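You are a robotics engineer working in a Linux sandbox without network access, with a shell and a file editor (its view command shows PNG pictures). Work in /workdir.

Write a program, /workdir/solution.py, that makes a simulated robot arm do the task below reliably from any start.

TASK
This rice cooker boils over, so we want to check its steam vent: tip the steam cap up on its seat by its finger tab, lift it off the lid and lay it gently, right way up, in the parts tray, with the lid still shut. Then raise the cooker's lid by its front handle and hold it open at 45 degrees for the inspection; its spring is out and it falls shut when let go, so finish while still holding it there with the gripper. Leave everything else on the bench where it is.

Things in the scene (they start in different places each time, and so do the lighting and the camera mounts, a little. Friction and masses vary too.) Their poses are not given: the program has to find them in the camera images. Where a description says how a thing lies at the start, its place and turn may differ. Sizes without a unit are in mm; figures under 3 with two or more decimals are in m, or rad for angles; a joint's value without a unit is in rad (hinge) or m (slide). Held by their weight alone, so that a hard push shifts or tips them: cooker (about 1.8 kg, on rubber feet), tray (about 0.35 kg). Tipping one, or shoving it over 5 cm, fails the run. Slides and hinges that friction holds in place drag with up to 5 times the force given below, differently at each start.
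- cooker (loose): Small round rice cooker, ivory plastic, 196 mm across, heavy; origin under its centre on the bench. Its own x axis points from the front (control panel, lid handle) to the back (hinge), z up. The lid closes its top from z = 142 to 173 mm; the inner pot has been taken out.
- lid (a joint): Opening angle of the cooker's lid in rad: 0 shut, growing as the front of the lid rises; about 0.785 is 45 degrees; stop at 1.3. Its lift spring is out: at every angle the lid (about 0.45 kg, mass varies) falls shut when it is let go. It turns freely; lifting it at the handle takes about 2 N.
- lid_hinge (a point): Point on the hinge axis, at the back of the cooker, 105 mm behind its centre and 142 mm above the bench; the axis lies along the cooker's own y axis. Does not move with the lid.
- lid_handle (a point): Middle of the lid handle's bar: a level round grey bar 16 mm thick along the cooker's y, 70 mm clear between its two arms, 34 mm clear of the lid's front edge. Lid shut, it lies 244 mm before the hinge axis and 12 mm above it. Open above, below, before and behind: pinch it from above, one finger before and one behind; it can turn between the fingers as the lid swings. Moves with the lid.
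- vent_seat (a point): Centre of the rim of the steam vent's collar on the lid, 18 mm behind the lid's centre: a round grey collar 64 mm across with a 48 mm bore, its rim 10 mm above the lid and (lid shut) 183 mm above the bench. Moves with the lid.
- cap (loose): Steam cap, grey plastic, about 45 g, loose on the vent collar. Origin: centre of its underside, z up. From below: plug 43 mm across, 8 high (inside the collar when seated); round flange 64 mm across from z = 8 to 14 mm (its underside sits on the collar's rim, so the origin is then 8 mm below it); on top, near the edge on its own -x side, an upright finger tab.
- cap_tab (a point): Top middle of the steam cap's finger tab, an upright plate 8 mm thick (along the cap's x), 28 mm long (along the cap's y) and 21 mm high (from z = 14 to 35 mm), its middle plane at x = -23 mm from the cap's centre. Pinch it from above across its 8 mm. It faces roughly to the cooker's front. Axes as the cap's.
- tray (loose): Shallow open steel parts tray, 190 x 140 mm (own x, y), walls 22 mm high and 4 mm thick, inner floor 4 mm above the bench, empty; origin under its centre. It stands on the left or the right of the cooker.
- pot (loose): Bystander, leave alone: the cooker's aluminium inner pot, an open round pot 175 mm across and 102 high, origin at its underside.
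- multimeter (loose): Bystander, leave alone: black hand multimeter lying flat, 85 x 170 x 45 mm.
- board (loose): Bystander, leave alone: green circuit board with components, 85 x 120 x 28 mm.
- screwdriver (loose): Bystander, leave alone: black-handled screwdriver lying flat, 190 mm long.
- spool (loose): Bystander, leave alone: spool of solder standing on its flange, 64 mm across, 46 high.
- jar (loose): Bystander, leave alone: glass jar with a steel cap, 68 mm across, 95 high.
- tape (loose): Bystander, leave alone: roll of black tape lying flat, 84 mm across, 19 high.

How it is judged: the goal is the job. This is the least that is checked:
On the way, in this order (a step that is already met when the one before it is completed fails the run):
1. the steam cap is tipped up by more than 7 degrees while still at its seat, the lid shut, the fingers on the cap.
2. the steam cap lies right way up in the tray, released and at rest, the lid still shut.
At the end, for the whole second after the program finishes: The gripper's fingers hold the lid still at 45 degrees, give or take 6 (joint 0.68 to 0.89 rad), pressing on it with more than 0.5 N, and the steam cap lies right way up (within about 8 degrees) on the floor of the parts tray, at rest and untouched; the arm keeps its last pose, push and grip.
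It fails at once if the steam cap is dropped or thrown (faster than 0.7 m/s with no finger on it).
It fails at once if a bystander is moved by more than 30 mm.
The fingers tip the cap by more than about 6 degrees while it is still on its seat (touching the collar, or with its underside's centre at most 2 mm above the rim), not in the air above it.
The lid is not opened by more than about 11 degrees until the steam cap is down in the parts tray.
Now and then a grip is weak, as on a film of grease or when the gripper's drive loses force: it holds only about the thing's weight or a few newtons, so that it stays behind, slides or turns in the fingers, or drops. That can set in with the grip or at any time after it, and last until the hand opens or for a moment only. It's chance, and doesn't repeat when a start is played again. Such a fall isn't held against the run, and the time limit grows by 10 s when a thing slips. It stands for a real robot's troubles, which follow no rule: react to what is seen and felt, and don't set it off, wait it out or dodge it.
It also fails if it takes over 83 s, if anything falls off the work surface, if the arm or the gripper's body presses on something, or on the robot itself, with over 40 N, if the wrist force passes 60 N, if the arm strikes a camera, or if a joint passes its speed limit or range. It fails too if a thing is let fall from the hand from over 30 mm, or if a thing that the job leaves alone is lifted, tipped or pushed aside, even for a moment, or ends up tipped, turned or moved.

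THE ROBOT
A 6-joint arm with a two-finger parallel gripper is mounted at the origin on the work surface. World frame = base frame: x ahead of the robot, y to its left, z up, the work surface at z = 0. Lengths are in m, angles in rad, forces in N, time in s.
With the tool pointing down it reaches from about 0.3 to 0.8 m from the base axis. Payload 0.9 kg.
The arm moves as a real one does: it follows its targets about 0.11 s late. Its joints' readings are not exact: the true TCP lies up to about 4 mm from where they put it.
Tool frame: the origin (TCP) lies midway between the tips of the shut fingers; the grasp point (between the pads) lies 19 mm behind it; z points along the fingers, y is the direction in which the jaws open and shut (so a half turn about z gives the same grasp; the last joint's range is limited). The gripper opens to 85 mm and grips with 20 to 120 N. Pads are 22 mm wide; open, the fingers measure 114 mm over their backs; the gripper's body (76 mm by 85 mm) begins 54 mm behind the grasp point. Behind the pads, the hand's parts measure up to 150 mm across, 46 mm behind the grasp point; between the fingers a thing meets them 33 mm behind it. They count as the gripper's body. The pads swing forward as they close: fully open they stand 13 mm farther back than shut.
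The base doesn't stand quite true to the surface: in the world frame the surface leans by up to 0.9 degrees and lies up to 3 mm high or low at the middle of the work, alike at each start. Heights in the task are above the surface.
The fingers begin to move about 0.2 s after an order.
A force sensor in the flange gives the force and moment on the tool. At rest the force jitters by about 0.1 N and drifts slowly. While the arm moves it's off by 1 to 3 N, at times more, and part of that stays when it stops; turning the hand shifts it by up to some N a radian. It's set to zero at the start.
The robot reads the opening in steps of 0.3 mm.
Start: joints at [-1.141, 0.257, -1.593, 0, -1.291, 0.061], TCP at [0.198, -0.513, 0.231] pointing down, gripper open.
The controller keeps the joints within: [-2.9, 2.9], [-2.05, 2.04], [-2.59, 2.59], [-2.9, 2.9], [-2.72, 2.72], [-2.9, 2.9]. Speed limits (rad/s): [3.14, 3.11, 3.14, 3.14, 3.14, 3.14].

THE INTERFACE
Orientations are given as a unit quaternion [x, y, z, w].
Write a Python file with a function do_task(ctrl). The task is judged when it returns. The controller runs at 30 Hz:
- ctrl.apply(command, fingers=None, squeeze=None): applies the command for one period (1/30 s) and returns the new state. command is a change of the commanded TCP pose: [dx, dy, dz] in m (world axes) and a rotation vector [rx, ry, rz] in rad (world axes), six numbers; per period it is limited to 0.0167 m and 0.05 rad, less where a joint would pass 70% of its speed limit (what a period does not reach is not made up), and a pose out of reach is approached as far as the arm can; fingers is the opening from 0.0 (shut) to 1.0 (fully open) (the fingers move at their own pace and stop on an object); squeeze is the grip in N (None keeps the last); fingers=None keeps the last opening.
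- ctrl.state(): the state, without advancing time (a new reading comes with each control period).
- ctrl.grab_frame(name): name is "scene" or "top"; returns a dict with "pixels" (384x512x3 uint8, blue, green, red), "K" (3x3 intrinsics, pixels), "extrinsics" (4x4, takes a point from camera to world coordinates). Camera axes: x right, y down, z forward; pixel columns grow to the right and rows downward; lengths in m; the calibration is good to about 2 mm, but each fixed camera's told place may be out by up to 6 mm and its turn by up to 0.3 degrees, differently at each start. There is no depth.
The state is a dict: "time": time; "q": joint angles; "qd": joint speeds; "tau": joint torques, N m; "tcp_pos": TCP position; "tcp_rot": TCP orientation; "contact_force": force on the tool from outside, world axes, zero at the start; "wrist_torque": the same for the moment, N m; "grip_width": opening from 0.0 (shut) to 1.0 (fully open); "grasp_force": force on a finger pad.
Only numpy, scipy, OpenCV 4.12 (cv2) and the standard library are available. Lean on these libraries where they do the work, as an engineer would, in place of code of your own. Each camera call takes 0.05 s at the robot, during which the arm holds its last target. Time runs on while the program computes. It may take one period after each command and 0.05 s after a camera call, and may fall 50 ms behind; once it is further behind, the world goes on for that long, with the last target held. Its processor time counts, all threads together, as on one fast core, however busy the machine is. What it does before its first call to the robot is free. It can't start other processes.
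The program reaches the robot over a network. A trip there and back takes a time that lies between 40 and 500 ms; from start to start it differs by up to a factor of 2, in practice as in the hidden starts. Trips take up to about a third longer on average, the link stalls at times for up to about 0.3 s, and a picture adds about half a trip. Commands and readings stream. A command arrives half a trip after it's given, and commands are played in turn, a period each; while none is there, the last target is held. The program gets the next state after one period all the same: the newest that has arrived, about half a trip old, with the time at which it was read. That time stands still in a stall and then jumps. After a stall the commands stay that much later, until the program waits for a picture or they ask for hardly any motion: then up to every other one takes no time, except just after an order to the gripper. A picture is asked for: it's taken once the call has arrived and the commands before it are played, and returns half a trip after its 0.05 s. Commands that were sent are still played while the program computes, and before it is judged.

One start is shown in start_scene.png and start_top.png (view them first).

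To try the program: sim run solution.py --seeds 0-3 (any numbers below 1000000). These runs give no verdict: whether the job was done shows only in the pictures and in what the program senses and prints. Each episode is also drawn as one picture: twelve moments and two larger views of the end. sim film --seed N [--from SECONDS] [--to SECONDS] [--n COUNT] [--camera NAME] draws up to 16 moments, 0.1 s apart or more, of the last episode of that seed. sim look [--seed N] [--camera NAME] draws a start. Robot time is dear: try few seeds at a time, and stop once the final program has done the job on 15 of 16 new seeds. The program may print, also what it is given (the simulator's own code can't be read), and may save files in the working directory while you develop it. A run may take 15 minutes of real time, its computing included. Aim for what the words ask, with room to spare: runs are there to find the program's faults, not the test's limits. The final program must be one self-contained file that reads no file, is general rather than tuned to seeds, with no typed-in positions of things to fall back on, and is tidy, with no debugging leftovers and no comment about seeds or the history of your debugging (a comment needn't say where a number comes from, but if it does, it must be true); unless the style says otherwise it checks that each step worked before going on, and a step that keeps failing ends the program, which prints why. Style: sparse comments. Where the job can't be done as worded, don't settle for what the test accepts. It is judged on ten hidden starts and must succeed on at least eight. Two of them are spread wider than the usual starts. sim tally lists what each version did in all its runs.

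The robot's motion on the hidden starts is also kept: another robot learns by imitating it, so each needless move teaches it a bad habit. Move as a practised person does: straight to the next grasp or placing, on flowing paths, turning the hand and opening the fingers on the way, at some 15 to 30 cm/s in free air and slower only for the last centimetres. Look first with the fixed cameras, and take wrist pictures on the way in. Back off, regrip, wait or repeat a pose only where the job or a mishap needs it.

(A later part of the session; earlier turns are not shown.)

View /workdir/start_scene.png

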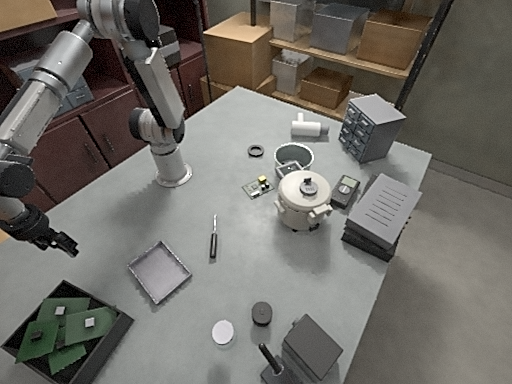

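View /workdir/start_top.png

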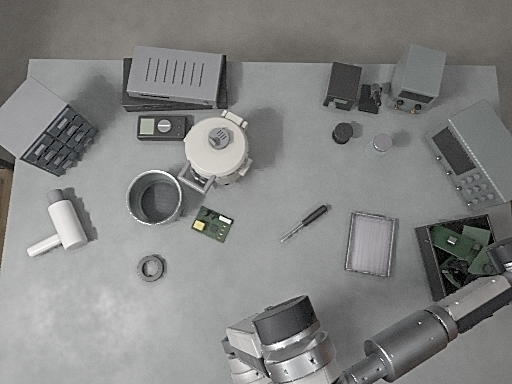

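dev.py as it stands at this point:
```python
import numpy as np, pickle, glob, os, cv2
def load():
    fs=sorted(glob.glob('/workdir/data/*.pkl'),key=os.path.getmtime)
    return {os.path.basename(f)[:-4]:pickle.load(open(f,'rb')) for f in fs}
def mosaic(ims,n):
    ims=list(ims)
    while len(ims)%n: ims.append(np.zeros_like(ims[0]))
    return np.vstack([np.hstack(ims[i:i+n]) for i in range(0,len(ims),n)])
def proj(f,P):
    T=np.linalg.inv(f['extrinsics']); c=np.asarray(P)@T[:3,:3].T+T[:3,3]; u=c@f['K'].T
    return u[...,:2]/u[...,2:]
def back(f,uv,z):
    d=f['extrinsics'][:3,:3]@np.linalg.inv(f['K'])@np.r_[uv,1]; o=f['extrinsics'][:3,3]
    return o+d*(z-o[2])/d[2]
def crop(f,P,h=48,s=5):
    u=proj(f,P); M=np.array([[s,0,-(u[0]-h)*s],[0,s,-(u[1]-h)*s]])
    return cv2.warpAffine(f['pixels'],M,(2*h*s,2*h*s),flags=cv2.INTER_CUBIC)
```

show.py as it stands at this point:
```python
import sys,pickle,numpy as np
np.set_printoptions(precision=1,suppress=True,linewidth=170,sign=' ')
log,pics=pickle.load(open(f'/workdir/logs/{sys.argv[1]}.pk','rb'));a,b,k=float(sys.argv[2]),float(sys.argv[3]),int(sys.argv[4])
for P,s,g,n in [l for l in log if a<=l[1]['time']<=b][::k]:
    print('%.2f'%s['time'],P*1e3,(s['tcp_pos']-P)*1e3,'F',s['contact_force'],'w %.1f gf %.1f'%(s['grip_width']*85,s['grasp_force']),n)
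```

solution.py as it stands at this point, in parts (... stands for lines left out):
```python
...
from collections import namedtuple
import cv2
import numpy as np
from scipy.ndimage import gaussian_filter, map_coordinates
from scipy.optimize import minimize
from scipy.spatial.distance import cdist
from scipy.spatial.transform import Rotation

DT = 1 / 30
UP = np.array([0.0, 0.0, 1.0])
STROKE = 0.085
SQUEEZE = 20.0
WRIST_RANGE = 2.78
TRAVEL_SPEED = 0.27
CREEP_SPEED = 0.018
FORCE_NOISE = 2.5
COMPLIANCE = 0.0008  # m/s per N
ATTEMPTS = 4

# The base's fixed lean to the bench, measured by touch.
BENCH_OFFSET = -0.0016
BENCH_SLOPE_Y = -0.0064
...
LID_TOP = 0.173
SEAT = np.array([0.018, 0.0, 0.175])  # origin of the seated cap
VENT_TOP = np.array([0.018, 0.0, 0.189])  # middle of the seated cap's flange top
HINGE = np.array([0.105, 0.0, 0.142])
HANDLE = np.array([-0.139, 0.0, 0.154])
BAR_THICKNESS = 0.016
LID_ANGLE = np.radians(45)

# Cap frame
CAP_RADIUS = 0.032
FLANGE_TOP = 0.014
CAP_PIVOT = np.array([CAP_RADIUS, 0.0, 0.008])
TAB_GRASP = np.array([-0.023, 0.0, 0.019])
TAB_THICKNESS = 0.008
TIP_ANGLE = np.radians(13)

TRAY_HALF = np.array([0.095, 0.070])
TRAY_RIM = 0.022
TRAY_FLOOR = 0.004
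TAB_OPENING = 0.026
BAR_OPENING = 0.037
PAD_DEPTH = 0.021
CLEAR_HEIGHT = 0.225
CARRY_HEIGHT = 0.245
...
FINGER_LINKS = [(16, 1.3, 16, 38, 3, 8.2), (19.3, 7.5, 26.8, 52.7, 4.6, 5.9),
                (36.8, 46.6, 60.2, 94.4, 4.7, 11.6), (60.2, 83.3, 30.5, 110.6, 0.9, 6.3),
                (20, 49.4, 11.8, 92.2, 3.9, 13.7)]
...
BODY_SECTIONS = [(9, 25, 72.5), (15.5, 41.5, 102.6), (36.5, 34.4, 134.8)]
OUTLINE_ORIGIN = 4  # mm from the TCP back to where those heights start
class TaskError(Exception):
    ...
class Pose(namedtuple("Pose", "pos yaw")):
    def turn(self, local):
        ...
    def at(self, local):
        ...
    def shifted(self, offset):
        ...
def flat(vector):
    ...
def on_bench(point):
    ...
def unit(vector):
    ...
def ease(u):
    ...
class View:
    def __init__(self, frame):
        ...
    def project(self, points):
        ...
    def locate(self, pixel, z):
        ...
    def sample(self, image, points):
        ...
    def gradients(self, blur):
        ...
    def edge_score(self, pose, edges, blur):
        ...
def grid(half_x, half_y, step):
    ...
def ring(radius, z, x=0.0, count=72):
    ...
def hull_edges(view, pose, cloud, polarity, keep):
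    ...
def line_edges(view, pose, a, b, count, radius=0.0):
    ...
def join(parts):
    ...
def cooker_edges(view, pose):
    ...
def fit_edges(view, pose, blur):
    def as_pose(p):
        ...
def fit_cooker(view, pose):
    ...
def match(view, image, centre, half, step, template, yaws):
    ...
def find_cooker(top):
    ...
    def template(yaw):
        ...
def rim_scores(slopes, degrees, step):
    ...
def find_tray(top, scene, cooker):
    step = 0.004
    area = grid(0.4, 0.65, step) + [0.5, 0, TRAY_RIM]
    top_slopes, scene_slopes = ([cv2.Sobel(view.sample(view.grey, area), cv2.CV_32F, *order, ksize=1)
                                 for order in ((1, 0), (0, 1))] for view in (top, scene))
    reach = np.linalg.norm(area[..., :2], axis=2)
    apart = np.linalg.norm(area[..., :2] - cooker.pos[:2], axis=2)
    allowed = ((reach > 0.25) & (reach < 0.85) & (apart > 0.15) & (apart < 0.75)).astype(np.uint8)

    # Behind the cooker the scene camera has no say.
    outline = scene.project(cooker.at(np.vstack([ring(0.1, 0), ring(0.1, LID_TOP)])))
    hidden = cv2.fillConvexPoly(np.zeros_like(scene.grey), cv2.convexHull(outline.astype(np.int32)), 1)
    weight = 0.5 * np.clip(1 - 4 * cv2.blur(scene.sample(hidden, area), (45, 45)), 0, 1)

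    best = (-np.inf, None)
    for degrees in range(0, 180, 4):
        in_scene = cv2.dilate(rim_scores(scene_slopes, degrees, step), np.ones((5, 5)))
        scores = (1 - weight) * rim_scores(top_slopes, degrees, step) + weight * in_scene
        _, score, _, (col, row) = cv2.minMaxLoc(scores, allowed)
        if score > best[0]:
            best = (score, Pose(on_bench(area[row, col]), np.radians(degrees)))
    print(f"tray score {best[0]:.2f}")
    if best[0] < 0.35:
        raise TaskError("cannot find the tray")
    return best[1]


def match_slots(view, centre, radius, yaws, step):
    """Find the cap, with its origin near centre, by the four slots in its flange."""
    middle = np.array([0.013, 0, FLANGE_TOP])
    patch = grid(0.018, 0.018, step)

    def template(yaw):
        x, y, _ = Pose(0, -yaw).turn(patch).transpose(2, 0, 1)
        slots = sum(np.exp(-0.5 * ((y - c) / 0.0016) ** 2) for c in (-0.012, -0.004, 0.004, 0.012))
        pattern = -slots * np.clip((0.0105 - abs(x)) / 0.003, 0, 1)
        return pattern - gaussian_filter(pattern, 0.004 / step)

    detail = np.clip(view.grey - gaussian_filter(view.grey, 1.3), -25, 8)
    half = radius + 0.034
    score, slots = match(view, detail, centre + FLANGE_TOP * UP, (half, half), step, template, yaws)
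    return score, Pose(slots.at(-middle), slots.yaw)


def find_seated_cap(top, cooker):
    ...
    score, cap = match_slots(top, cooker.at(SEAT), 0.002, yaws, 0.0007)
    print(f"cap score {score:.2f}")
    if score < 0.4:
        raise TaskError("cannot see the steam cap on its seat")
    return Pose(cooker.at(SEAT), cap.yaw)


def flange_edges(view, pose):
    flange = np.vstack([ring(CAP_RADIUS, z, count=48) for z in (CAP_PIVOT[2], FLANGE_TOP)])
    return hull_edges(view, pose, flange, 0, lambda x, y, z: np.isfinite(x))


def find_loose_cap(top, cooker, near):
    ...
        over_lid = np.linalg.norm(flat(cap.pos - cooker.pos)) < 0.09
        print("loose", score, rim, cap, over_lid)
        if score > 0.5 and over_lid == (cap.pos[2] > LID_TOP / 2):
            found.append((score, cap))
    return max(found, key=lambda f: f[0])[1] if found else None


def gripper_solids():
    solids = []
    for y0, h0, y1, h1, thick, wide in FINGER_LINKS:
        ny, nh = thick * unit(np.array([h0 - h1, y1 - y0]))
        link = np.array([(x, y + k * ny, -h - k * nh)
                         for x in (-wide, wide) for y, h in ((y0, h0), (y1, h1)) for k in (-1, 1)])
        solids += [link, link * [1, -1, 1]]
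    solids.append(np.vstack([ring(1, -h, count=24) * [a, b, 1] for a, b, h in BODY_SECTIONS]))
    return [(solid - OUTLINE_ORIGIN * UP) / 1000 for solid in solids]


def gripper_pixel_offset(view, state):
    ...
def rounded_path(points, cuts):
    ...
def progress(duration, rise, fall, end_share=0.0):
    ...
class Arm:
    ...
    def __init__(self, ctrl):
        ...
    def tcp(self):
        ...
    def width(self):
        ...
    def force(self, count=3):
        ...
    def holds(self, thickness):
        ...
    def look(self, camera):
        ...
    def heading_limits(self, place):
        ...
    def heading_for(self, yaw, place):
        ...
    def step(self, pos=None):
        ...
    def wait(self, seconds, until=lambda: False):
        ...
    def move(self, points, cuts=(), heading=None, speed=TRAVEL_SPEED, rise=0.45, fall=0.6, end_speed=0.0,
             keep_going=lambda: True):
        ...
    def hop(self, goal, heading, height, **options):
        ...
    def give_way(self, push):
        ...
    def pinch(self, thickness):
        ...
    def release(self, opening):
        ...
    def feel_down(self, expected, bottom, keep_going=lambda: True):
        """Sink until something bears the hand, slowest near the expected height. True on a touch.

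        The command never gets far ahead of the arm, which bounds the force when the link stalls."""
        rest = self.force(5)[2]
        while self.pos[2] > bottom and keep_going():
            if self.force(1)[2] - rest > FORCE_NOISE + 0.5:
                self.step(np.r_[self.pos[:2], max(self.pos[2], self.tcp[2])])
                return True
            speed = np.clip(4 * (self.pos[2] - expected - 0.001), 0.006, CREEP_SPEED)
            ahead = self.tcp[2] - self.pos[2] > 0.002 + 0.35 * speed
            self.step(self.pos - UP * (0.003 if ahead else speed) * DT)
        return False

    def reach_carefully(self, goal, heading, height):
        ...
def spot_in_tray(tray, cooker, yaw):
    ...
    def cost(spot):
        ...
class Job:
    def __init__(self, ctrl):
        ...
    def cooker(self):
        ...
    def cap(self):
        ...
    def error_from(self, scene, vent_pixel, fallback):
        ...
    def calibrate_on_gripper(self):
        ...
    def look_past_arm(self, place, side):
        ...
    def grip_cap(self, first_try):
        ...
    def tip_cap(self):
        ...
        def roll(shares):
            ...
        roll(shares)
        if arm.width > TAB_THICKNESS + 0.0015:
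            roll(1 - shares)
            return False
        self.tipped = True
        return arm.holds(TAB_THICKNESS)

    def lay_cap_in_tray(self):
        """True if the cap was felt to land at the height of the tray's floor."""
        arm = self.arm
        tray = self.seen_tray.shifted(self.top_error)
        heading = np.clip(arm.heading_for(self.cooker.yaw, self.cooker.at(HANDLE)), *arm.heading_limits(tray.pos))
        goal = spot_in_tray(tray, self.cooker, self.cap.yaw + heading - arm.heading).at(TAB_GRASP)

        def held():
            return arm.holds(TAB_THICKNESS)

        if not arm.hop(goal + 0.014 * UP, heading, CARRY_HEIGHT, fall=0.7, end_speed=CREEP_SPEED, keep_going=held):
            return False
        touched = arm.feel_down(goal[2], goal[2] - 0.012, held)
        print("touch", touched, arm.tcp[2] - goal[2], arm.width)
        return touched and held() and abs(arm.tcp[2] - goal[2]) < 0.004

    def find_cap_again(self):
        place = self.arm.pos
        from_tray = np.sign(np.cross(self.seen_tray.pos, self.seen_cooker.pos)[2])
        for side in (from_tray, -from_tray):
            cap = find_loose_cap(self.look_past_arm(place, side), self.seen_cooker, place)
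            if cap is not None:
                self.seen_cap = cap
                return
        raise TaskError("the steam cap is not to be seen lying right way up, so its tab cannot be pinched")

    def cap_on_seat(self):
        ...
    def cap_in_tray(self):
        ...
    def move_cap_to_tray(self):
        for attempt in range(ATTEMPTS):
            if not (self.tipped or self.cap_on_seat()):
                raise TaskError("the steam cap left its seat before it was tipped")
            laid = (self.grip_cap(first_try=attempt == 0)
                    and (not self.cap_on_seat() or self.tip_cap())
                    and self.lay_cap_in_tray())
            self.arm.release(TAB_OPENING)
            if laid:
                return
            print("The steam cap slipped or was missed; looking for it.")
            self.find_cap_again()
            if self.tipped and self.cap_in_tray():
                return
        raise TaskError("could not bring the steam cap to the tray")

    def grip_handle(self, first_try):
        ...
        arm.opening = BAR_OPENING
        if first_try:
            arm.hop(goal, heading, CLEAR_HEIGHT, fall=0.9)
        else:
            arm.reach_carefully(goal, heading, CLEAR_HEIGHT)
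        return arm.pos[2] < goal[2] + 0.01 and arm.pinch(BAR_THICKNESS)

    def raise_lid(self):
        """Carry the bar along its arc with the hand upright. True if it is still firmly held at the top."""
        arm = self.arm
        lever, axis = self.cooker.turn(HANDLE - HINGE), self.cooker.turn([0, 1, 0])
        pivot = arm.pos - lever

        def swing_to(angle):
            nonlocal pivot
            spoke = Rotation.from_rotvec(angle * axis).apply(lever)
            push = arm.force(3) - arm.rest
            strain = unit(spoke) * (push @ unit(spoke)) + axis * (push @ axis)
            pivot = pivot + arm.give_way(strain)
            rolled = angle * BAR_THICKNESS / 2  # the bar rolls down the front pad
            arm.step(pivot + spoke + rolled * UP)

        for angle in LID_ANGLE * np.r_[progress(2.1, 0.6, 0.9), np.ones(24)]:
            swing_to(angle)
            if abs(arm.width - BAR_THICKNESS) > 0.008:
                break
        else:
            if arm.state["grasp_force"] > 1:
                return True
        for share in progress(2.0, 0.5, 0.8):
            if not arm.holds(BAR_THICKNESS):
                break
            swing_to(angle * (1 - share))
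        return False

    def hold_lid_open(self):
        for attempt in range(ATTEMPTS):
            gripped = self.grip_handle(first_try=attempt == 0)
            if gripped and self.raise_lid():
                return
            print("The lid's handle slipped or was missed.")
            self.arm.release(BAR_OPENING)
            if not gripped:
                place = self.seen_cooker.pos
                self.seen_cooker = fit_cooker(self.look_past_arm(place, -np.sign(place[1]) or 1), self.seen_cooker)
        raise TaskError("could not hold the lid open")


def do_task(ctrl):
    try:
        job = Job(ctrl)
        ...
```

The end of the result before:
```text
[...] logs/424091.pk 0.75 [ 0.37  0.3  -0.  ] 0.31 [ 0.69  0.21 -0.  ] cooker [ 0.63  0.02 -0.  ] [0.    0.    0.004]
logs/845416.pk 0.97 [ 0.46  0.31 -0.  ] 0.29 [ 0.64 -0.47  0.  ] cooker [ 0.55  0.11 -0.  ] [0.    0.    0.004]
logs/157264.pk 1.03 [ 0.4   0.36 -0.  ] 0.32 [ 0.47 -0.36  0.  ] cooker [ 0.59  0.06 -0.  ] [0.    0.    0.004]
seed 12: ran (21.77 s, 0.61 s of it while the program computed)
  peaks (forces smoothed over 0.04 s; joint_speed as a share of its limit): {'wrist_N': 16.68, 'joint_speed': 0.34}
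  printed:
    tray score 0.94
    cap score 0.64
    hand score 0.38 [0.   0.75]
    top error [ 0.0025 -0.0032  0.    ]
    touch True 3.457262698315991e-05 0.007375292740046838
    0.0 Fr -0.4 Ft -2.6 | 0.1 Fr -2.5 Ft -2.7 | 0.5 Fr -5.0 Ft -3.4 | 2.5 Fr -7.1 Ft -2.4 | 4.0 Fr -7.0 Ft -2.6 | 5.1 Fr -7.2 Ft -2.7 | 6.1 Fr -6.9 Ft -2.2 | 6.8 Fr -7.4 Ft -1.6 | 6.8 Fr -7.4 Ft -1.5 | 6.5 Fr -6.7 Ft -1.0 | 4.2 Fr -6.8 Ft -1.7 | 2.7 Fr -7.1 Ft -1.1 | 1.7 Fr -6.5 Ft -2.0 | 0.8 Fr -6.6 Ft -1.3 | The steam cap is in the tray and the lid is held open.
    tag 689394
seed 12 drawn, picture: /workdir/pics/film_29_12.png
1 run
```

```bash
cd /workdir; python3 - <<'E'
s=open('solution.py').read()
def cut(a,b,new):
    global s
    i=s.index(a);j=s.index(b,i) if b else len(s);s=s[:i]+new+s[j:]
cut("    def raise_lid","    def hold_lid_open",'''    def raise_lid(self):
        """Carry the bar along its arc with the hand upright. True if it is still firmly held at the top."""
        arm = self.arm
        lever, axis = self.cooker.turn(HANDLE - HINGE), self.cooker.turn([0, 1, 0])
        pivot, angle = arm.pos - lever, 0.0

        def swing():
            """Go to the angle, giving way along the lid and the bar. Returns the strain felt."""
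            nonlocal pivot
            spoke = Rotation.from_rotvec(angle * axis).apply(lever)
            push = arm.force(3) - arm.rest
            strain = unit(spoke) * (push @ unit(spoke)) + axis * (push @ axis)
            pivot = pivot + arm.give_way(strain)
            rolled = angle * BAR_THICKNESS / 2  # the bar rolls down the front pad
            arm.step(pivot + spoke + rolled * UP)
            return np.linalg.norm(strain)

        def pinched():
            return abs(arm.width - BAR_THICKNESS) < 0.008

        for share in progress(2.1, 0.6, 0.9):
            if not pinched():
                break
            angle = share * LID_ANGLE
            swing()
        else:
            for held_for in np.arange(0, 2.0, DT):
                if not pinched() or (swing() < FORCE_NOISE + 1 and held_for > 0.6):
                    break
            if pinched() and arm.state["grasp_force"] > 1:
                return True
        # A lid that is only loosely held is lowered before the hand opens.
        for angle in angle * (1 - progress(2.0, 0.5, 0.8)):
            if not arm.holds(BAR_THICKNESS):
                break
            swing()
        return False

''')
s=s.replace("best[0] < 0.35","best[0] < 0.42")
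open('solution.py','w').write(s)
E
cat > inject.py <<'E'
import sys;sys.path.insert(0,'/workdir')
import numpy as np, solution as S, logrun
PLAN={'765426':('tip_cap',20),'408641':('lay_cap_in_tray',3),'424091':('lay_cap_in_tray',30),'689394':('raise_lid',12),'157264':('feel_down',1),'845416':('lay_cap_in_tray',14),
'483377':('lay_cap_in_tray',40),'729554':('raise_lid',45),'174509':('lay_cap_in_tray',9)}
oa=logrun.W.apply
def apply(s,cmd,fingers=None,squeeze=None):
    tag="%06d"%(int(s.pics[0][1]['extrinsics'][0,3]*1e8)%1000000);name,k=PLAN[tag]
    if not hasattr(s,'t0') and sum(name in l[3] for l in s.log)>=k: s.t0=len(s.log);print('INJECT',name,k,s.log[-1][1]['time'])
    if hasattr(s,'t0') and len(s.log)<s.t0+(12 if 'lid' in name else 8): fingers=(.6 if 'lid' in name else .16)
    return oa(s,cmd,fingers,squeeze)
logrun.W.apply=apply
do_task=logrun.do_task
E
sim run inject.py --seeds 9-14 | tee out.txt | grep -v -E "score|top err"
```

```text
seed 9: ran (28.85 s, 0.71 s of it while the program computed)
  peaks (forces smoothed over 0.04 s; joint_speed as a share of its limit): {'wrist_N': 20.14, 'joint_speed': 0.22}
  printed:
    INJECT tip_cap 20 6.1333
    The steam cap slipped or was missed; looking for it.
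    loose 0.7459909915924072 1.5217637161828848 Pose(pos=array([0.59977555, 0.02381892, 0.17124956]), yaw=np.float64(0.4188790204786391)) True
    loose 0.5918451547622681 1.3518365596418058 Pose(pos=array([0.66119677, 0.0232579 , 0.00069219]), yaw=np.float64(0.4188790204786391)) True
    touch True -0.002404089753765791 0.007375292740046838
    The steam cap is in the tray and the lid is held open.
    tag 765426
seed 10: ran (28.82 s, 0.72 s of it while the program computed)
  peaks (forces smoothed over 0.04 s; joint_speed as a share of its limit): {'wrist_N': 10.22, 'joint_speed': 0.29}
  printed:
    INJECT lay_cap_in_tray 3 6.675
    The steam cap slipped or was missed; looking for it.
    loose 0.7703319787979126 1.6941343749446716 Pose(pos=array([0.60576578, 0.03348515, 0.17112683]), yaw=np.float64(6.073745796940267)) True
    loose 0.5083792209625244 0.9652864979455044 Pose(pos=array([ 0.66478171,  0.03442371, -0.00095885]), yaw=np.float64(6.073745796940267)) True
    touch True -0.003465706928127043 0.007375292740046838
    The steam cap is in the tray and the lid is held open.
    tag 408641
seed 11: ran (44.1 s, 0.98 s of it while the program computed)
  peaks (forces smoothed over 0.04 s; joint_speed as a share of its limit): {'wrist_N': 14.03, 'joint_speed': 0.38}
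  printed:
    INJECT lay_cap_in_tray 30 7.8167
    The steam cap slipped or was missed; looking for it.
    loose 0.43940234184265137 0.9394755471930032 Pose(pos=array([ 0.65153694, -0.02332643,  0.17125229]), yaw=np.float64(3.07177948351002)) True
    loose 0.6945596933364868 0.7462097392417826 Pose(pos=array([ 0.43101414,  0.17657669, -0.001561  ]), yaw=np.float64(1.4660765716752369)) False
    The steam cap slipped or was missed; looking for it.
    loose 0.41734957695007324 0.9138421709589625 Pose(pos=array([ 0.67708582, -0.03157839,  0.17125229]), yaw=np.float64(3.7699111843077517)) True
    loose 0.687069296836853 0.7750197186000125 Pose(pos=array([ 0.43402475,  0.20254775, -0.00057164]), yaw=np.float64(4.60766922526503)) False
    The steam cap slipped or was missed; looking for it.
    loose 0.4003019630908966 1.1509554987833688 Pose(pos=array([ 0.67751274, -0.030516  ,  0.17125229]), yaw=np.float64(3.8048177693476384)) True
    loose 0.759337842464447 0.7960850552192079 Pose(pos=array([ 0.43279444,  0.19885765, -0.00104082]), yaw=np.float64(4.60766922526503)) False
    touch True 0.0021515651981963563 0.007375292740046838
    The steam cap is in the tray and the lid is held open.
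    tag 424091
seed 12: ran (23.67 s, 0.64 s of it while the program computed)
  peaks (forces smoothed over 0.04 s; joint_speed as a share of its limit): {'wrist_N': 16.18, 'joint_speed': 0.34}
  printed:
    touch True 7.622313519111204e-05 0.007375292740046838
    INJECT raise_lid 12 14.1917
    The lid's handle slipped or was missed.
    The steam cap is in the tray and the lid is held open.
    tag 689394
seed 13: ran (20.17 s, 0.74 s of it while the program computed)
  peaks (forces smoothed over 0.04 s; joint_speed as a share of its limit): {'wrist_N': 48.4, 'joint_speed': 0.36}
  printed:
    INJECT feel_down 1 9.3833
    touch True 0.009550390696263605 0.007091627634660422
    The steam cap slipped or was missed; looking for it.
    loose 0.3917047083377838 0.3683208043737957 Pose(pos=array([ 0.52204981, -0.04508463,  0.17099158]), yaw=np.float64(1.5707963267948966)) False
    loose 0.6149320602416992 2.3975310164883488 Pose(pos=array([ 0.40621177,  0.36018993, -0.0018802 ]), yaw=np.float64(6.14355896702004)) False
    The steam cap is in the tray and the lid is held open.
    tag 157264
seed 14: ran (29.33 s, 0.78 s of it while the program computed)
  peaks (forces smoothed over 0.04 s; joint_speed as a share of its limit): {'wrist_N': 15.79, 'joint_speed': 0.41}
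  printed:
    INJECT lay_cap_in_tray 14 7.1167
    The steam cap slipped or was missed; looking for it.
    loose 0.4224213659763336 0.8126096711877712 Pose(pos=array([0.57563956, 0.03823652, 0.17071782]), yaw=np.float64(3.1066860685499065)) True
    loose 0.7854284644126892 1.0224553907405676 Pose(pos=array([ 0.45600653,  0.54385867, -0.00140938]), yaw=np.float64(2.443460952792061)) False
    touch True 0.004484364803539583 0.007091627634660422
    The steam cap slipped or was missed; looking for it.
    loose 0.4615987241268158 0.9146620829132222 Pose(pos=array([0.57354748, 0.05619022, 0.17071782]), yaw=np.float64(3.141592653589793)) True
    loose 0.7864820957183838 1.4756579670191687 Pose(pos=array([ 0.45625703,  0.31363506, -0.00164803]), yaw=np.float64(3.9095375244672983)) False
    The steam cap is in the tray and the lid is held open.
    tag 845416
seed 9 drawn, picture: /workdir/pics/film_35_9.png
seed 10 drawn, picture: /workdir/pics/film_35_10.png
seed 11 drawn, picture: /workdir/pics/film_35_11.png
seed 12 drawn, picture: /workdir/pics/film_35_12.png
seed 13 drawn, picture: /workdir/pics/film_35_13.png
seed 14 drawn, picture: /workdir/pics/film_35_14.png
6 run
```

```bash
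cd /workdir; mkdir -p drops; cp logs/{765426,408641,424091,157264,845416}.pk drops/; cat > t11.py <<'E'
from dev import *
import solution as S
ims=[]
for t,P in(('424091',(.433,.19,.014)),('845416',(.456,.544,.014)),('157264',(.406,.36,.014)),('765426',(.6,.024,.189))):
    log,pics=pickle.load(open(f'drops/{t}.pk','rb'))
    for n,f,s in pics[3:]:
        if t=='845416' and s['time']>20:P=(.456,.314,.014)
        ims.append(crop(f,np.array(P),25,8))
cv2.imwrite('a.png',mosaic(ims,4))
E
python3 t11.py; sim film --seed 11 --from 7.5 --to 30 --n 16
```

View /workdir/a.png

```text
picture: /workdir/pics/part_0_11.png
```

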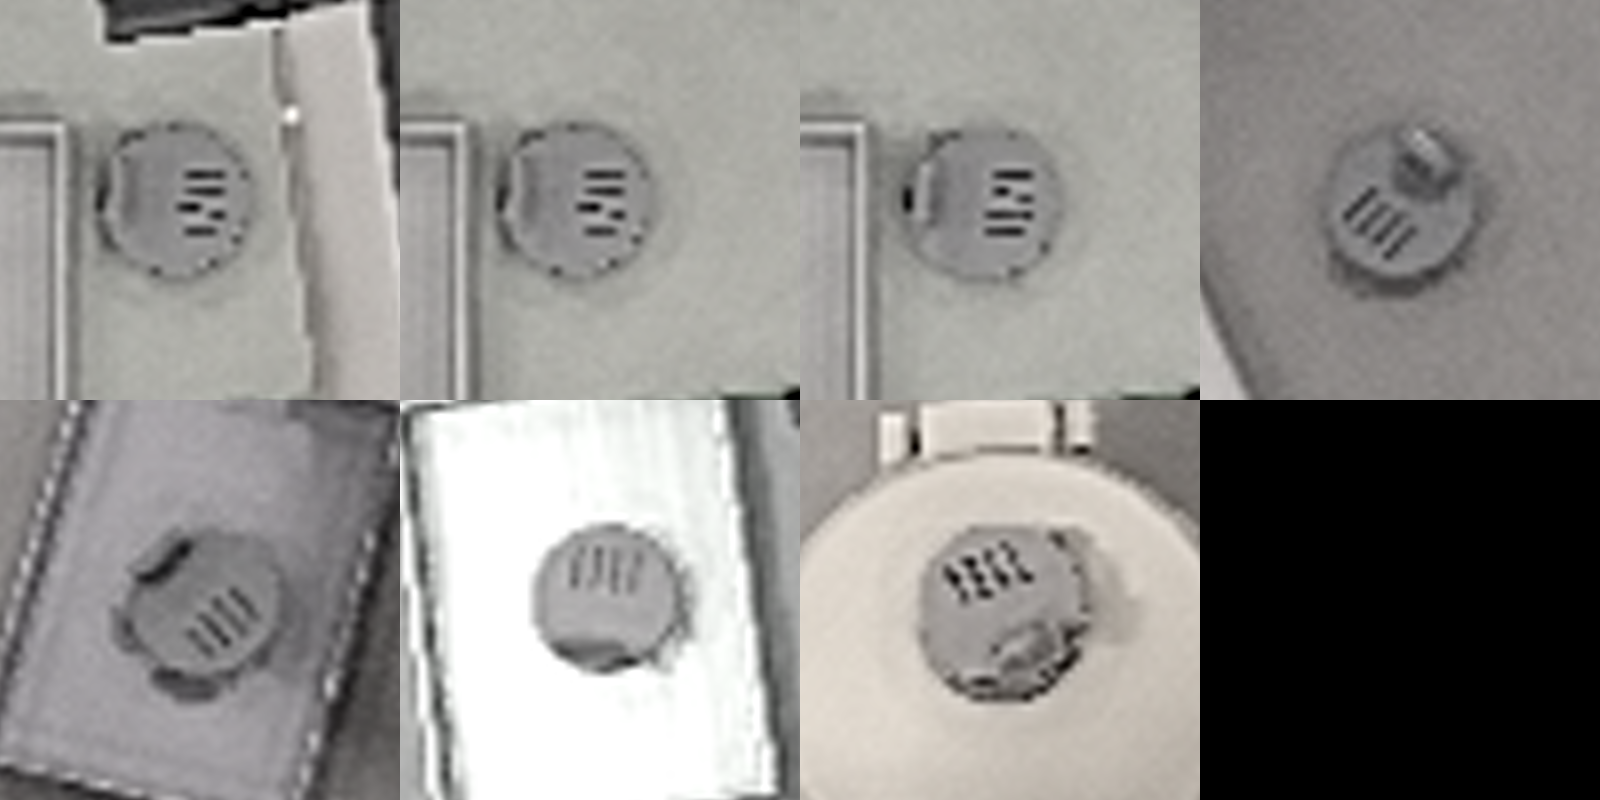

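```bash
cd /workdir; python3 - <<'E'
s=open('solution.py').read()
def rep(a,b):
    global s
    assert a in s,a
    s=s.replace(a,b)
def cut(a,b,new):
    global s
    i=s.index(a);j=s.index(b,i) if b else len(s);s=s[:i]+new+s[j:]
cut("def flange_edges","def gripper_solids",'''def rim_contrast(view, cap):
    band = np.array([ring(CAP_RADIUS + d, FLANGE_TOP) for d in np.linspace(-0.004, 0.004, 5)])
    return np.log1p(np.ptp(view.sample(view.grey, cap.at(band)), axis=0)).mean()


def find_loose_cap(top, cooker, near):
    """The cap lying right way up on the lid, in the tray or on the bench, or None."""
    best = (0.52, None)
    for centre, radius in ((cooker.pos + LID_TOP * UP, 0.08), (on_bench(near) + TRAY_FLOOR / 2 * UP, 0.35)):
        _, rough = match_slots(top, centre, radius, np.radians(range(0, 180, 8)), 0.0016)
        score, cap = match_slots(top, rough.pos, 0.002, rough.yaw + np.radians(range(-10, 11, 2)), 0.0007)
        # The slots look the same after a half turn; the flange's rim tells the two apart.
        turned = Pose(cap.at(2 * flat(SLOTS)), cap.yaw + np.pi)
        print("loose", round(score,2), cap.pos.round(3), round(cap.yaw,2), rim_contrast(top, cap), rim_contrast(top, turned))
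        cap = max((cap, turned), key=lambda pose: rim_contrast(top, pose))
        seen_on_lid = np.linalg.norm(top.locate(top.project(cap.pos), LID_TOP)[:2] - cooker.pos[:2]) < 0.095
        if score > best[0] and seen_on_lid == (cap.pos[2] > LID_TOP / 2):
            best = (score, cap)
    return best[1]


''')
rep("    middle = np.array([0.013, 0, FLANGE_TOP])\n","")
rep("slots.at(-middle)","slots.at(-SLOTS)")
rep("CAP_PIVOT =","SLOTS = np.array([0.013, 0.0, FLANGE_TOP])\nCAP_PIVOT =")
rep("CREEP_SPEED = 0.018","CREEP_SPEED = 0.015")
rep("max(self.pos[2], self.tcp[2])]","max(self.pos[2], self.tcp[2] + 0.0008)]")
rep("np.clip(4 * (self.pos[2] - expected - 0.001), 0.006, CREEP_SPEED)","np.clip(6 * (self.pos[2] - expected), 0.006, CREEP_SPEED)")
rep("< 0.004\n\n    def find_cap_again","< 0.006\n\n    def find_cap_again")
open('solution.py','w').write(s)
E
cat > t12.py <<'E'
from dev import *
import solution as S,time
for p in glob.glob('drops/*.pk'):
    log,pics=pickle.load(open(p,'rb'));c=S.find_cooker(S.View(pics[0][1]))
    for n,f,s in pics[3:]:
        near=[l[0] for l in log if l[1]['time']<s['time'] and 'look_past' not in l[3]][-1]
        t=time.process_time();print(p,S.find_loose_cap(S.View(f),c,near),round(time.process_time()-t,2))
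print('no cap on bench:')
for p in sorted(glob.glob('logs/*.pk'))[:8]:
    log,pics=pickle.load(open(p,'rb'));v=S.View(pics[0][1]);c=S.find_cooker(v);S.find_loose_cap(v,c,np.array([.5,.2,0]));S.find_loose_cap(v,c,np.array([.5,-.2,0]))
E
python3 t12.py; python3 show.py 157264 8.8 10.6 1
```

```text
loose 0.74 [0.599 0.023 0.171] 0.42 4.0237103 2.4805183
loose 0.59 [0.661 0.023 0.001] 0.45 3.4790175 2.2471013
drops/765426.pk Pose(pos=array([0.59919945, 0.02333134, 0.17124956]), yaw=np.float64(0.4188790204786391)) 0.13
loose 0.42 [0.549 0.039 0.171] -0.03 3.0259101 2.900333
loose 0.78 [ 0.456  0.544 -0.001] 2.44 3.411918 2.3239126
drops/845416.pk Pose(pos=array([ 0.45605795,  0.54392811, -0.00140938]), yaw=np.float64(2.4434609527920617)) 0.13
loose 0.46 [0.492 0.076 0.171] 0.03 3.2948542 3.300542
loose 0.79 [ 0.437  0.296 -0.002] 0.77 2.6419685 3.6865954
drops/845416.pk Pose(pos=array([ 0.45615833,  0.31387418, -0.00164803]), yaw=np.float64(3.9095375244672983)) 0.12
loose 0.77 [0.631 0.028 0.171] 2.93 2.5639615 3.8302257
loose 0.51 [ 0.69   0.029 -0.001] 2.93 2.392763 3.1899717
drops/408641.pk Pose(pos=array([0.6055817 , 0.0335823 , 0.17112683]), yaw=np.float64(6.073745796940267)) 0.13
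loose 0.44 [ 0.652 -0.023  0.171] 3.07 2.793686 2.2878888
loose 0.7 [ 0.431  0.176 -0.002] 1.47 2.7388546 3.5330071
drops/424091.pk Pose(pos=array([ 0.43377445,  0.20233176, -0.001561  ]), yaw=np.float64(4.60766922526503)) 0.12
loose 0.42 [ 0.656 -0.047  0.171] 0.63 2.6463675 3.0365574
loose 0.69 [ 0.431  0.177 -0.001] 1.47 2.2042704 3.5258696
drops/424091.pk Pose(pos=array([ 0.43367105,  0.20255567, -0.00057164]), yaw=np.float64(4.607669225265029)) 0.12
loose 0.39 [ 0.546 -0.05   0.171] -0.03 3.7111952 3.956754
loose 0.76 [ 0.43   0.173 -0.001] 1.47 2.2403135 3.2412436
drops/424091.pk Pose(pos=array([ 0.43304075,  0.19926557, -0.00104082]), yaw=np.float64(4.607669225265029)) 0.13
loose 0.41 [0.684 0.049 0.171] 1.54 2.3945246 1.9454956
loose 0.63 [ 0.432  0.357 -0.002] 3.0 2.02969 4.4620924
drops/157264.pk Pose(pos=array([ 0.4057801,  0.3603831, -0.0018802]), yaw=np.float64(6.14355896702004)) 0.12
no cap on bench:
loose 0.8 [0.629 0.048 0.171] 2.55 2.2637067 3.9599898
loose 0.48 [ 0.687  0.052 -0.001] 2.51 2.1742592 3.4020452
loose 0.8 [0.629 0.048 0.171] 2.55 2.2637067 3.9599898
loose 0.48 [0.686 0.052 0.002] 2.51 2.152718 3.3726337
loose 0.81 [ 0.643 -0.138  0.172] 2.51 2.2475636 4.0120983
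loose 0.55 [ 0.707 -0.164 -0.001] 2.51 2.1000965 3.2159507
loose 0.81 [ 0.643 -0.138  0.172] 2.51 2.2475636 4.0120983
loose 0.56 [ 0.706 -0.163  0.002] 2.51 2.1086884 3.2528248
loose 0.76 [0.633 0.029 0.171] 2.93 2.5311778 3.6792357
loose 0.5 [ 0.84   0.37  -0.001] 1.61 2.4853487 2.3751101
loose 0.76 [0.633 0.029 0.171] 2.93 2.5311778 3.6792357
loose 0.48 [ 0.723 -0.378  0.002] 2.41 2.0210016 2.2446222
loose 0.75 [ 0.594 -0.029  0.172] 0.14 4.2797103 2.2891753
loose 0.55 [ 0.657 -0.037 -0.001] 0.14 3.523396 2.203799
loose 0.75 [ 0.594 -0.029  0.172] 0.14 4.2797103 2.2891753
loose 0.55 [ 0.657 -0.037  0.002] 0.14 3.6017947 2.1979933
loose 0.73 [ 0.655 -0.011  0.171] 1.99 2.2334096 4.1829333
loose 0.56 [ 0.277  0.326 -0.001] 1.57 2.557752 2.5501213
loose 0.73 [ 0.655 -0.011  0.171] 1.99 2.2334096 4.1829333
loose 0.46 [ 0.722 -0.014  0.002] 1.99 2.1767511 3.1694608
loose 0.79 [ 0.64  -0.153  0.172] 2.79 2.5169322 3.7547972
loose 0.49 [ 0.701 -0.179 -0.001] 2.79 2.2349935 2.8772926
loose 0.79 [ 0.64  -0.153  0.172] 2.79 2.5169322 3.7547972
loose 0.5 [ 0.7   -0.179  0.002] 2.79 2.2227783 2.9244635
loose 0.8 [ 0.597 -0.166  0.172] 2.62 2.7906358 3.7692728
loose 0.56 [ 0.793  0.4   -0.001] 1.54 2.8750093 2.80416
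loose 0.8 [ 0.597 -0.166  0.172] 2.62 2.7906358 3.7692728
loose 0.54 [ 0.654 -0.195  0.002] 2.62 2.545207 3.2036886
loose 0.64 [0.618 0.1   0.171] 2.62 2.230819 4.124266
loose 0.45 [ 0.385  0.307 -0.001] 1.61 2.1622958 2.6692648
loose 0.64 [0.618 0.1   0.171] 2.62 2.230819 4.124266
loose 0.47 [ 0.661 -0.043  0.002] 1.15 1.4982674 1.5670174
8.81 [ 379.2  356.3   90. ] [ 8.4 -8.5 89.3] F [-0.8  3.4 -0.7] w 7.4 gf 25.6 move_cap_to_tray/lay_cap_in_tray/hop/move/step
8.83 [ 379.2  356.3   82.6] [ 6.9 -6.4 90.5] F [-0.1  2.7  0.2] w 7.4 gf 25.6 move_cap_to_tray/lay_cap_in_tray/hop/move/step
8.88 [ 379.2  356.3   75.6] [ 4.8 -3.5 87. ] F [ 0.5  1.4  0.4] w 7.4 gf 25.6 move_cap_to_tray/lay_cap_in_tray/hop/move/step
8.90 [ 379.2  356.3   69.2] [ 3.9 -2.1 86.9] F [ 0.1  1.5  0.4] w 7.4 gf 25.6 move_cap_to_tray/lay_cap_in_tray/hop/move/step
8.94 [ 379.2  356.3   63.3] [ 2.6 -0.2 81.9] F [-0.2  2.3 -1.7] w 7.4 gf 25.6 move_cap_to_tray/lay_cap_in_tray/hop/move/step
8.97 [ 379.2  356.3   58. ] [  1.9   0.8  78.5] F [-1.6  2.  -0.5] w 7.4 gf 25.6 move_cap_to_tray/lay_cap_in_tray/hop/move/step
9.01 [ 379.2  356.3   53.2] [  1.5   1.5  74.4] F [ 2.2  1.6 -0.2] w 7.4 gf 25.6 move_cap_to_tray/lay_cap_in_tray/hop/move/step
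9.04 [ 379.2  356.3   49.1] [  1.2   1.9  69.9] F [ 2.2  2.3 -0.8] w 7.4 gf 25.6 move_cap_to_tray/lay_cap_in_tray/hop/move/step
9.07 [ 379.2  356.3   45.6] [  1.1   2.   64.9] F [ 1.9  2.4  0.3] w 7.4 gf 25.6 move_cap_to_tray/lay_cap_in_tray/hop/move/step
9.11 [ 379.2  356.3   42.6] [  1.1   2.   59.7] F [ 0.5 -0.4  0.6] w 7.4 gf 25.6 move_cap_to_tray/lay_cap_in_tray/hop/move/step
9.13 [ 379.2  356.3   40.1] [  1.1   2.   56.3] F [ 0.7 -0.   0.8] w 7.4 gf 25.6 move_cap_to_tray/lay_cap_in_tray/hop/move/step
9.18 [ 379.2  356.3   38.1] [  1.1   1.9  47.2] F [ 0.9  2.4 -0.2] w 7.4 gf 25.6 move_cap_to_tray/lay_cap_in_tray/hop/move/step
9.22 [ 379.2  356.3   36.5] [  1.2   1.8  41.9] F [ 1.6  2.6  0.1] w 7.4 gf 25.6 move_cap_to_tray/lay_cap_in_tray/hop/move/step
9.24 [ 379.2  356.3   35.3] [  1.2   1.8  38.4] F [ 1.9  2.3 -1.3] w 7.4 gf 25.6 move_cap_to_tray/lay_cap_in_tray/hop/move/step
9.28 [ 379.2  356.3   34.4] [  1.2   1.7  33.4] F [ 0.9  1.7 -1.1] w 7.4 gf 25.6 move_cap_to_tray/lay_cap_in_tray/hop/move/step
9.30 [ 379.2  356.3   33.7] [  1.2   1.7  30.2] F [ 0.6  1.7 -1.4] w 7.4 gf 25.6 move_cap_to_tray/lay_cap_in_tray/hop/move/step
9.32 [ 379.2  356.3   33.1] [  1.3   1.6  27.1] F [ 0.5  1.  -2.2] w 7.4 gf 25.6 move_cap_to_tray/lay_cap_in_tray/hop/move/step
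9.38 [ 379.2  356.3   33. ] [  1.5   1.5  19.6] F [ 0.2  2.6 -0.3] w 7.4 gf 25.6 move_cap_to_tray/lay_cap_in_tray/feel_down/step
9.41 [ 379.2  356.3   32.9] [  1.5   1.3  16.9] F [ 1.4  2.7 -0.6] w 7.4 gf 25.6 move_cap_to_tray/lay_cap_in_tray/feel_down/step
9.45 [ 379.2  356.3   32.8] [  1.3   1.   12.8] F [ 1.3  2.5  0.4] w 7.4 gf 25.6 move_cap_to_tray/lay_cap_in_tray/feel_down/step
9.47 [ 379.2  356.3   32.7] [  1.2   0.8  10.8] F [ 1.6  2.1 -0.2] w 7.4 gf 25.6 move_cap_to_tray/lay_cap_in_tray/feel_down/step
9.51 [ 379.2  356.3   32.6] [ 1.   0.6  8.5] F [ 1.6  1.5 -0.7] w 7.4 gf 25.6 move_cap_to_tray/lay_cap_in_tray/feel_down/step
9.54 [ 379.2  356.3   32.5] [ 0.8  0.5  6.6] F [ 1.7  0.5 -0.7] w 7.4 gf 25.6 move_cap_to_tray/lay_cap_in_tray/feel_down/step
9.57 [ 379.2  356.3   31.9] [ 0.7  0.4  5.7] F [ 1.7  2.1 -0.2] w 7.4 gf 25.6 move_cap_to_tray/lay_cap_in_tray/feel_down/step
9.61 [ 379.2  356.3   31.3] [ 0.6  0.3  5.2] F [ 1.6  2.2  0.2] w 7.4 gf 25.6 move_cap_to_tray/lay_cap_in_tray/feel_down/step
9.65 [ 379.2  356.3   30.7] [ 0.5  0.2  4.8] F [ 2.   2.2 -0. ] w 7.4 gf 25.6 move_cap_to_tray/lay_cap_in_tray/feel_down/step
9.68 [ 379.2  356.3   30.1] [ 0.5  0.2  5. ] F [ 1.9  1.8  0.3] w 7.4 gf 25.6 move_cap_to_tray/lay_cap_in_tray/feel_down/step
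9.71 [ 379.2  356.3   29.5] [ 0.4  0.2  5.2] F [ 2.2  1.7  0.6] w 7.4 gf 25.6 move_cap_to_tray/lay_cap_in_tray/feel_down/step
9.74 [ 379.2  356.3   28.9] [ 0.4  0.2  5.6] F [ 1.9  1.9  0.7] w 7.4 gf 25.6 move_cap_to_tray/lay_cap_in_tray/feel_down/step
9.77 [ 379.2  356.3   28.3] [ 0.4  0.2  6. ] F [ 1.9  1.9  0.5] w 7.4 gf 25.6 move_cap_to_tray/lay_cap_in_tray/feel_down/step
9.80 [ 379.2  356.3   27.7] [ 0.4  0.2  6.5] F [ 1.8  1.7  1. ] w 7.4 gf 25.6 move_cap_to_tray/lay_cap_in_tray/feel_down/step
9.84 [ 379.2  356.3   27.1] [ 0.4  0.2  6.8] F [ 2.1  1.8  1.2] w 11.9 gf 0.0 move_cap_to_tray/lay_cap_in_tray/feel_down/step
9.88 [ 379.2  356.3   26.5] [ 0.5  0.2  7.1] F [ 2.3  2.1  1.5] w 13.3 gf 0.0 move_cap_to_tray/lay_cap_in_tray/feel_down/step
9.90 [ 379.2  356.3   25.9] [ 0.5  0.2  7.3] F [ 2.2  1.8  1.2] w 13.6 gf 0.0 move_cap_to_tray/lay_cap_in_tray/feel_down/step
9.93 [ 379.2  356.3   25.3] [ 0.4  0.2  7.3] F [ 2.1  1.8  1.4] w 13.6 gf 0.0 move_cap_to_tray/lay_cap_in_tray/feel_down/step
9.97 [ 379.2  356.3   24.7] [ 0.4  0.1  7.2] F [ 1.5  1.9  1. ] w 13.6 gf 0.0 move_cap_to_tray/lay_cap_in_tray/feel_down/step
10.01 [ 379.2  356.3   24.1] [ 0.3  0.   6.9] F [ 1.1  2.3  0.5] w 13.6 gf 0.0 move_cap_to_tray/lay_cap_in_tray/feel_down/step
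10.05 [ 379.2  356.3   23.6] [ 0.2 -0.1  6.5] F [ 1.   2.   0.4] w 13.6 gf 0.0 move_cap_to_tray/lay_cap_in_tray/feel_down/step
10.08 [ 379.2  356.3   23.1] [ 0.1 -0.1  6.2] F [ 1.5  1.8  0.5] w 12.2 gf 0.0 move_cap_to_tray/lay_cap_in_tray/feel_down/step
10.12 [ 379.2  356.3   23. ] [ 0.2 -0.2  5.7] F [ 0.6  2.2  3.3] w 7.7 gf 3.0 move_cap_to_tray/lay_cap_in_tray/feel_down/step
10.13 [ 379.2  356.3   28.7] [ 0.3 -0.1 -0. ] F [-0.4  1.9 16.2] w 7.1 gf 24.1 move_cap_to_tray/lay_cap_in_tray/feel_down/step
10.18 [ 379.2  356.3   28.7] [ 0.2 -0.1 -0.2] F [-2.8  1.4 24.6] w 7.1 gf 25.2 move_cap_to_tray/release/wait/step
10.22 [ 379.2  356.3   28.7] [ 0.2  0.  -0.2] F [-3.3 -0.1 26.3] w 7.1 gf 25.4 move_cap_to_tray/release/wait/step
10.25 [ 379.2  356.3   28.7] [ 0.2  0.  -0.2] F [-5.1 -0.4 33.2] w 7.1 gf 26.2 move_cap_to_tray/release/wait/step
10.28 [ 379.2  356.3   28.7] [ 0.2  0.  -0.3] F [-6.9 -1.  39.9] w 7.1 gf 26.9 move_cap_to_tray/release/wait/step
10.32 [ 379.2  356.3   28.7] [ 0.2  0.1 -0.4] F [-8.2 -1.4 44.6] w 7.1 gf 27.5 move_cap_to_tray/release/wait/step
10.35 [ 379.2  356.3   28.7] [ 0.1  0.1 -0.4] F [-9.3 -2.  48.7] w 7.1 gf 28.0 move_cap_to_tray/release/wait/step
10.38 [ 379.2  356.3   28.7] [ 0.1  0.1 -0.4] F [-9.2 -2.6 49.1] w 7.1 gf 28.0 move_cap_to_tray/release/wait/step
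10.42 [ 379.2  356.3   28.7] [ 0.2  0.2 -0.4] F [-5.8 -0.7 38.5] w 7.1 gf 26.8 move_cap_to_tray/release/wait/step
10.44 [ 379.2  356.3   28.7] [ 0.3  0.2 -0.3] F [-4.1 -0.6 30.6] w 7.1 gf 25.9 move_cap_to_tray/release/wait/step
10.47 [ 379.2  356.3   28.7] [ 0.3  0.2 -0.2] F [-3.  -0.3 24.7] w 7.1 gf 25.2 move_cap_to_tray/release/wait/step
10.52 [ 379.2  356.3   28.7] [ 0.3  0.2 -0.2] F [-2.6 -0.5 23.8] w 7.1 gf 25.1 move_cap_to_tray/release/wait/step
10.54 [ 379.2  356.3   28.7] [ 0.3  0.2 -0.2] F [-2.7 -0.6 23.6] w 7.1 gf 25.1 move_cap_to_tray/release/wait/step
10.57 [ 379.2  356.3   28.7] [ 0.3  0.2 -0.2] F [-0.9  0.4 19.6] w 7.7 gf 13.2 move_cap_to_tray/release/wait/step
```

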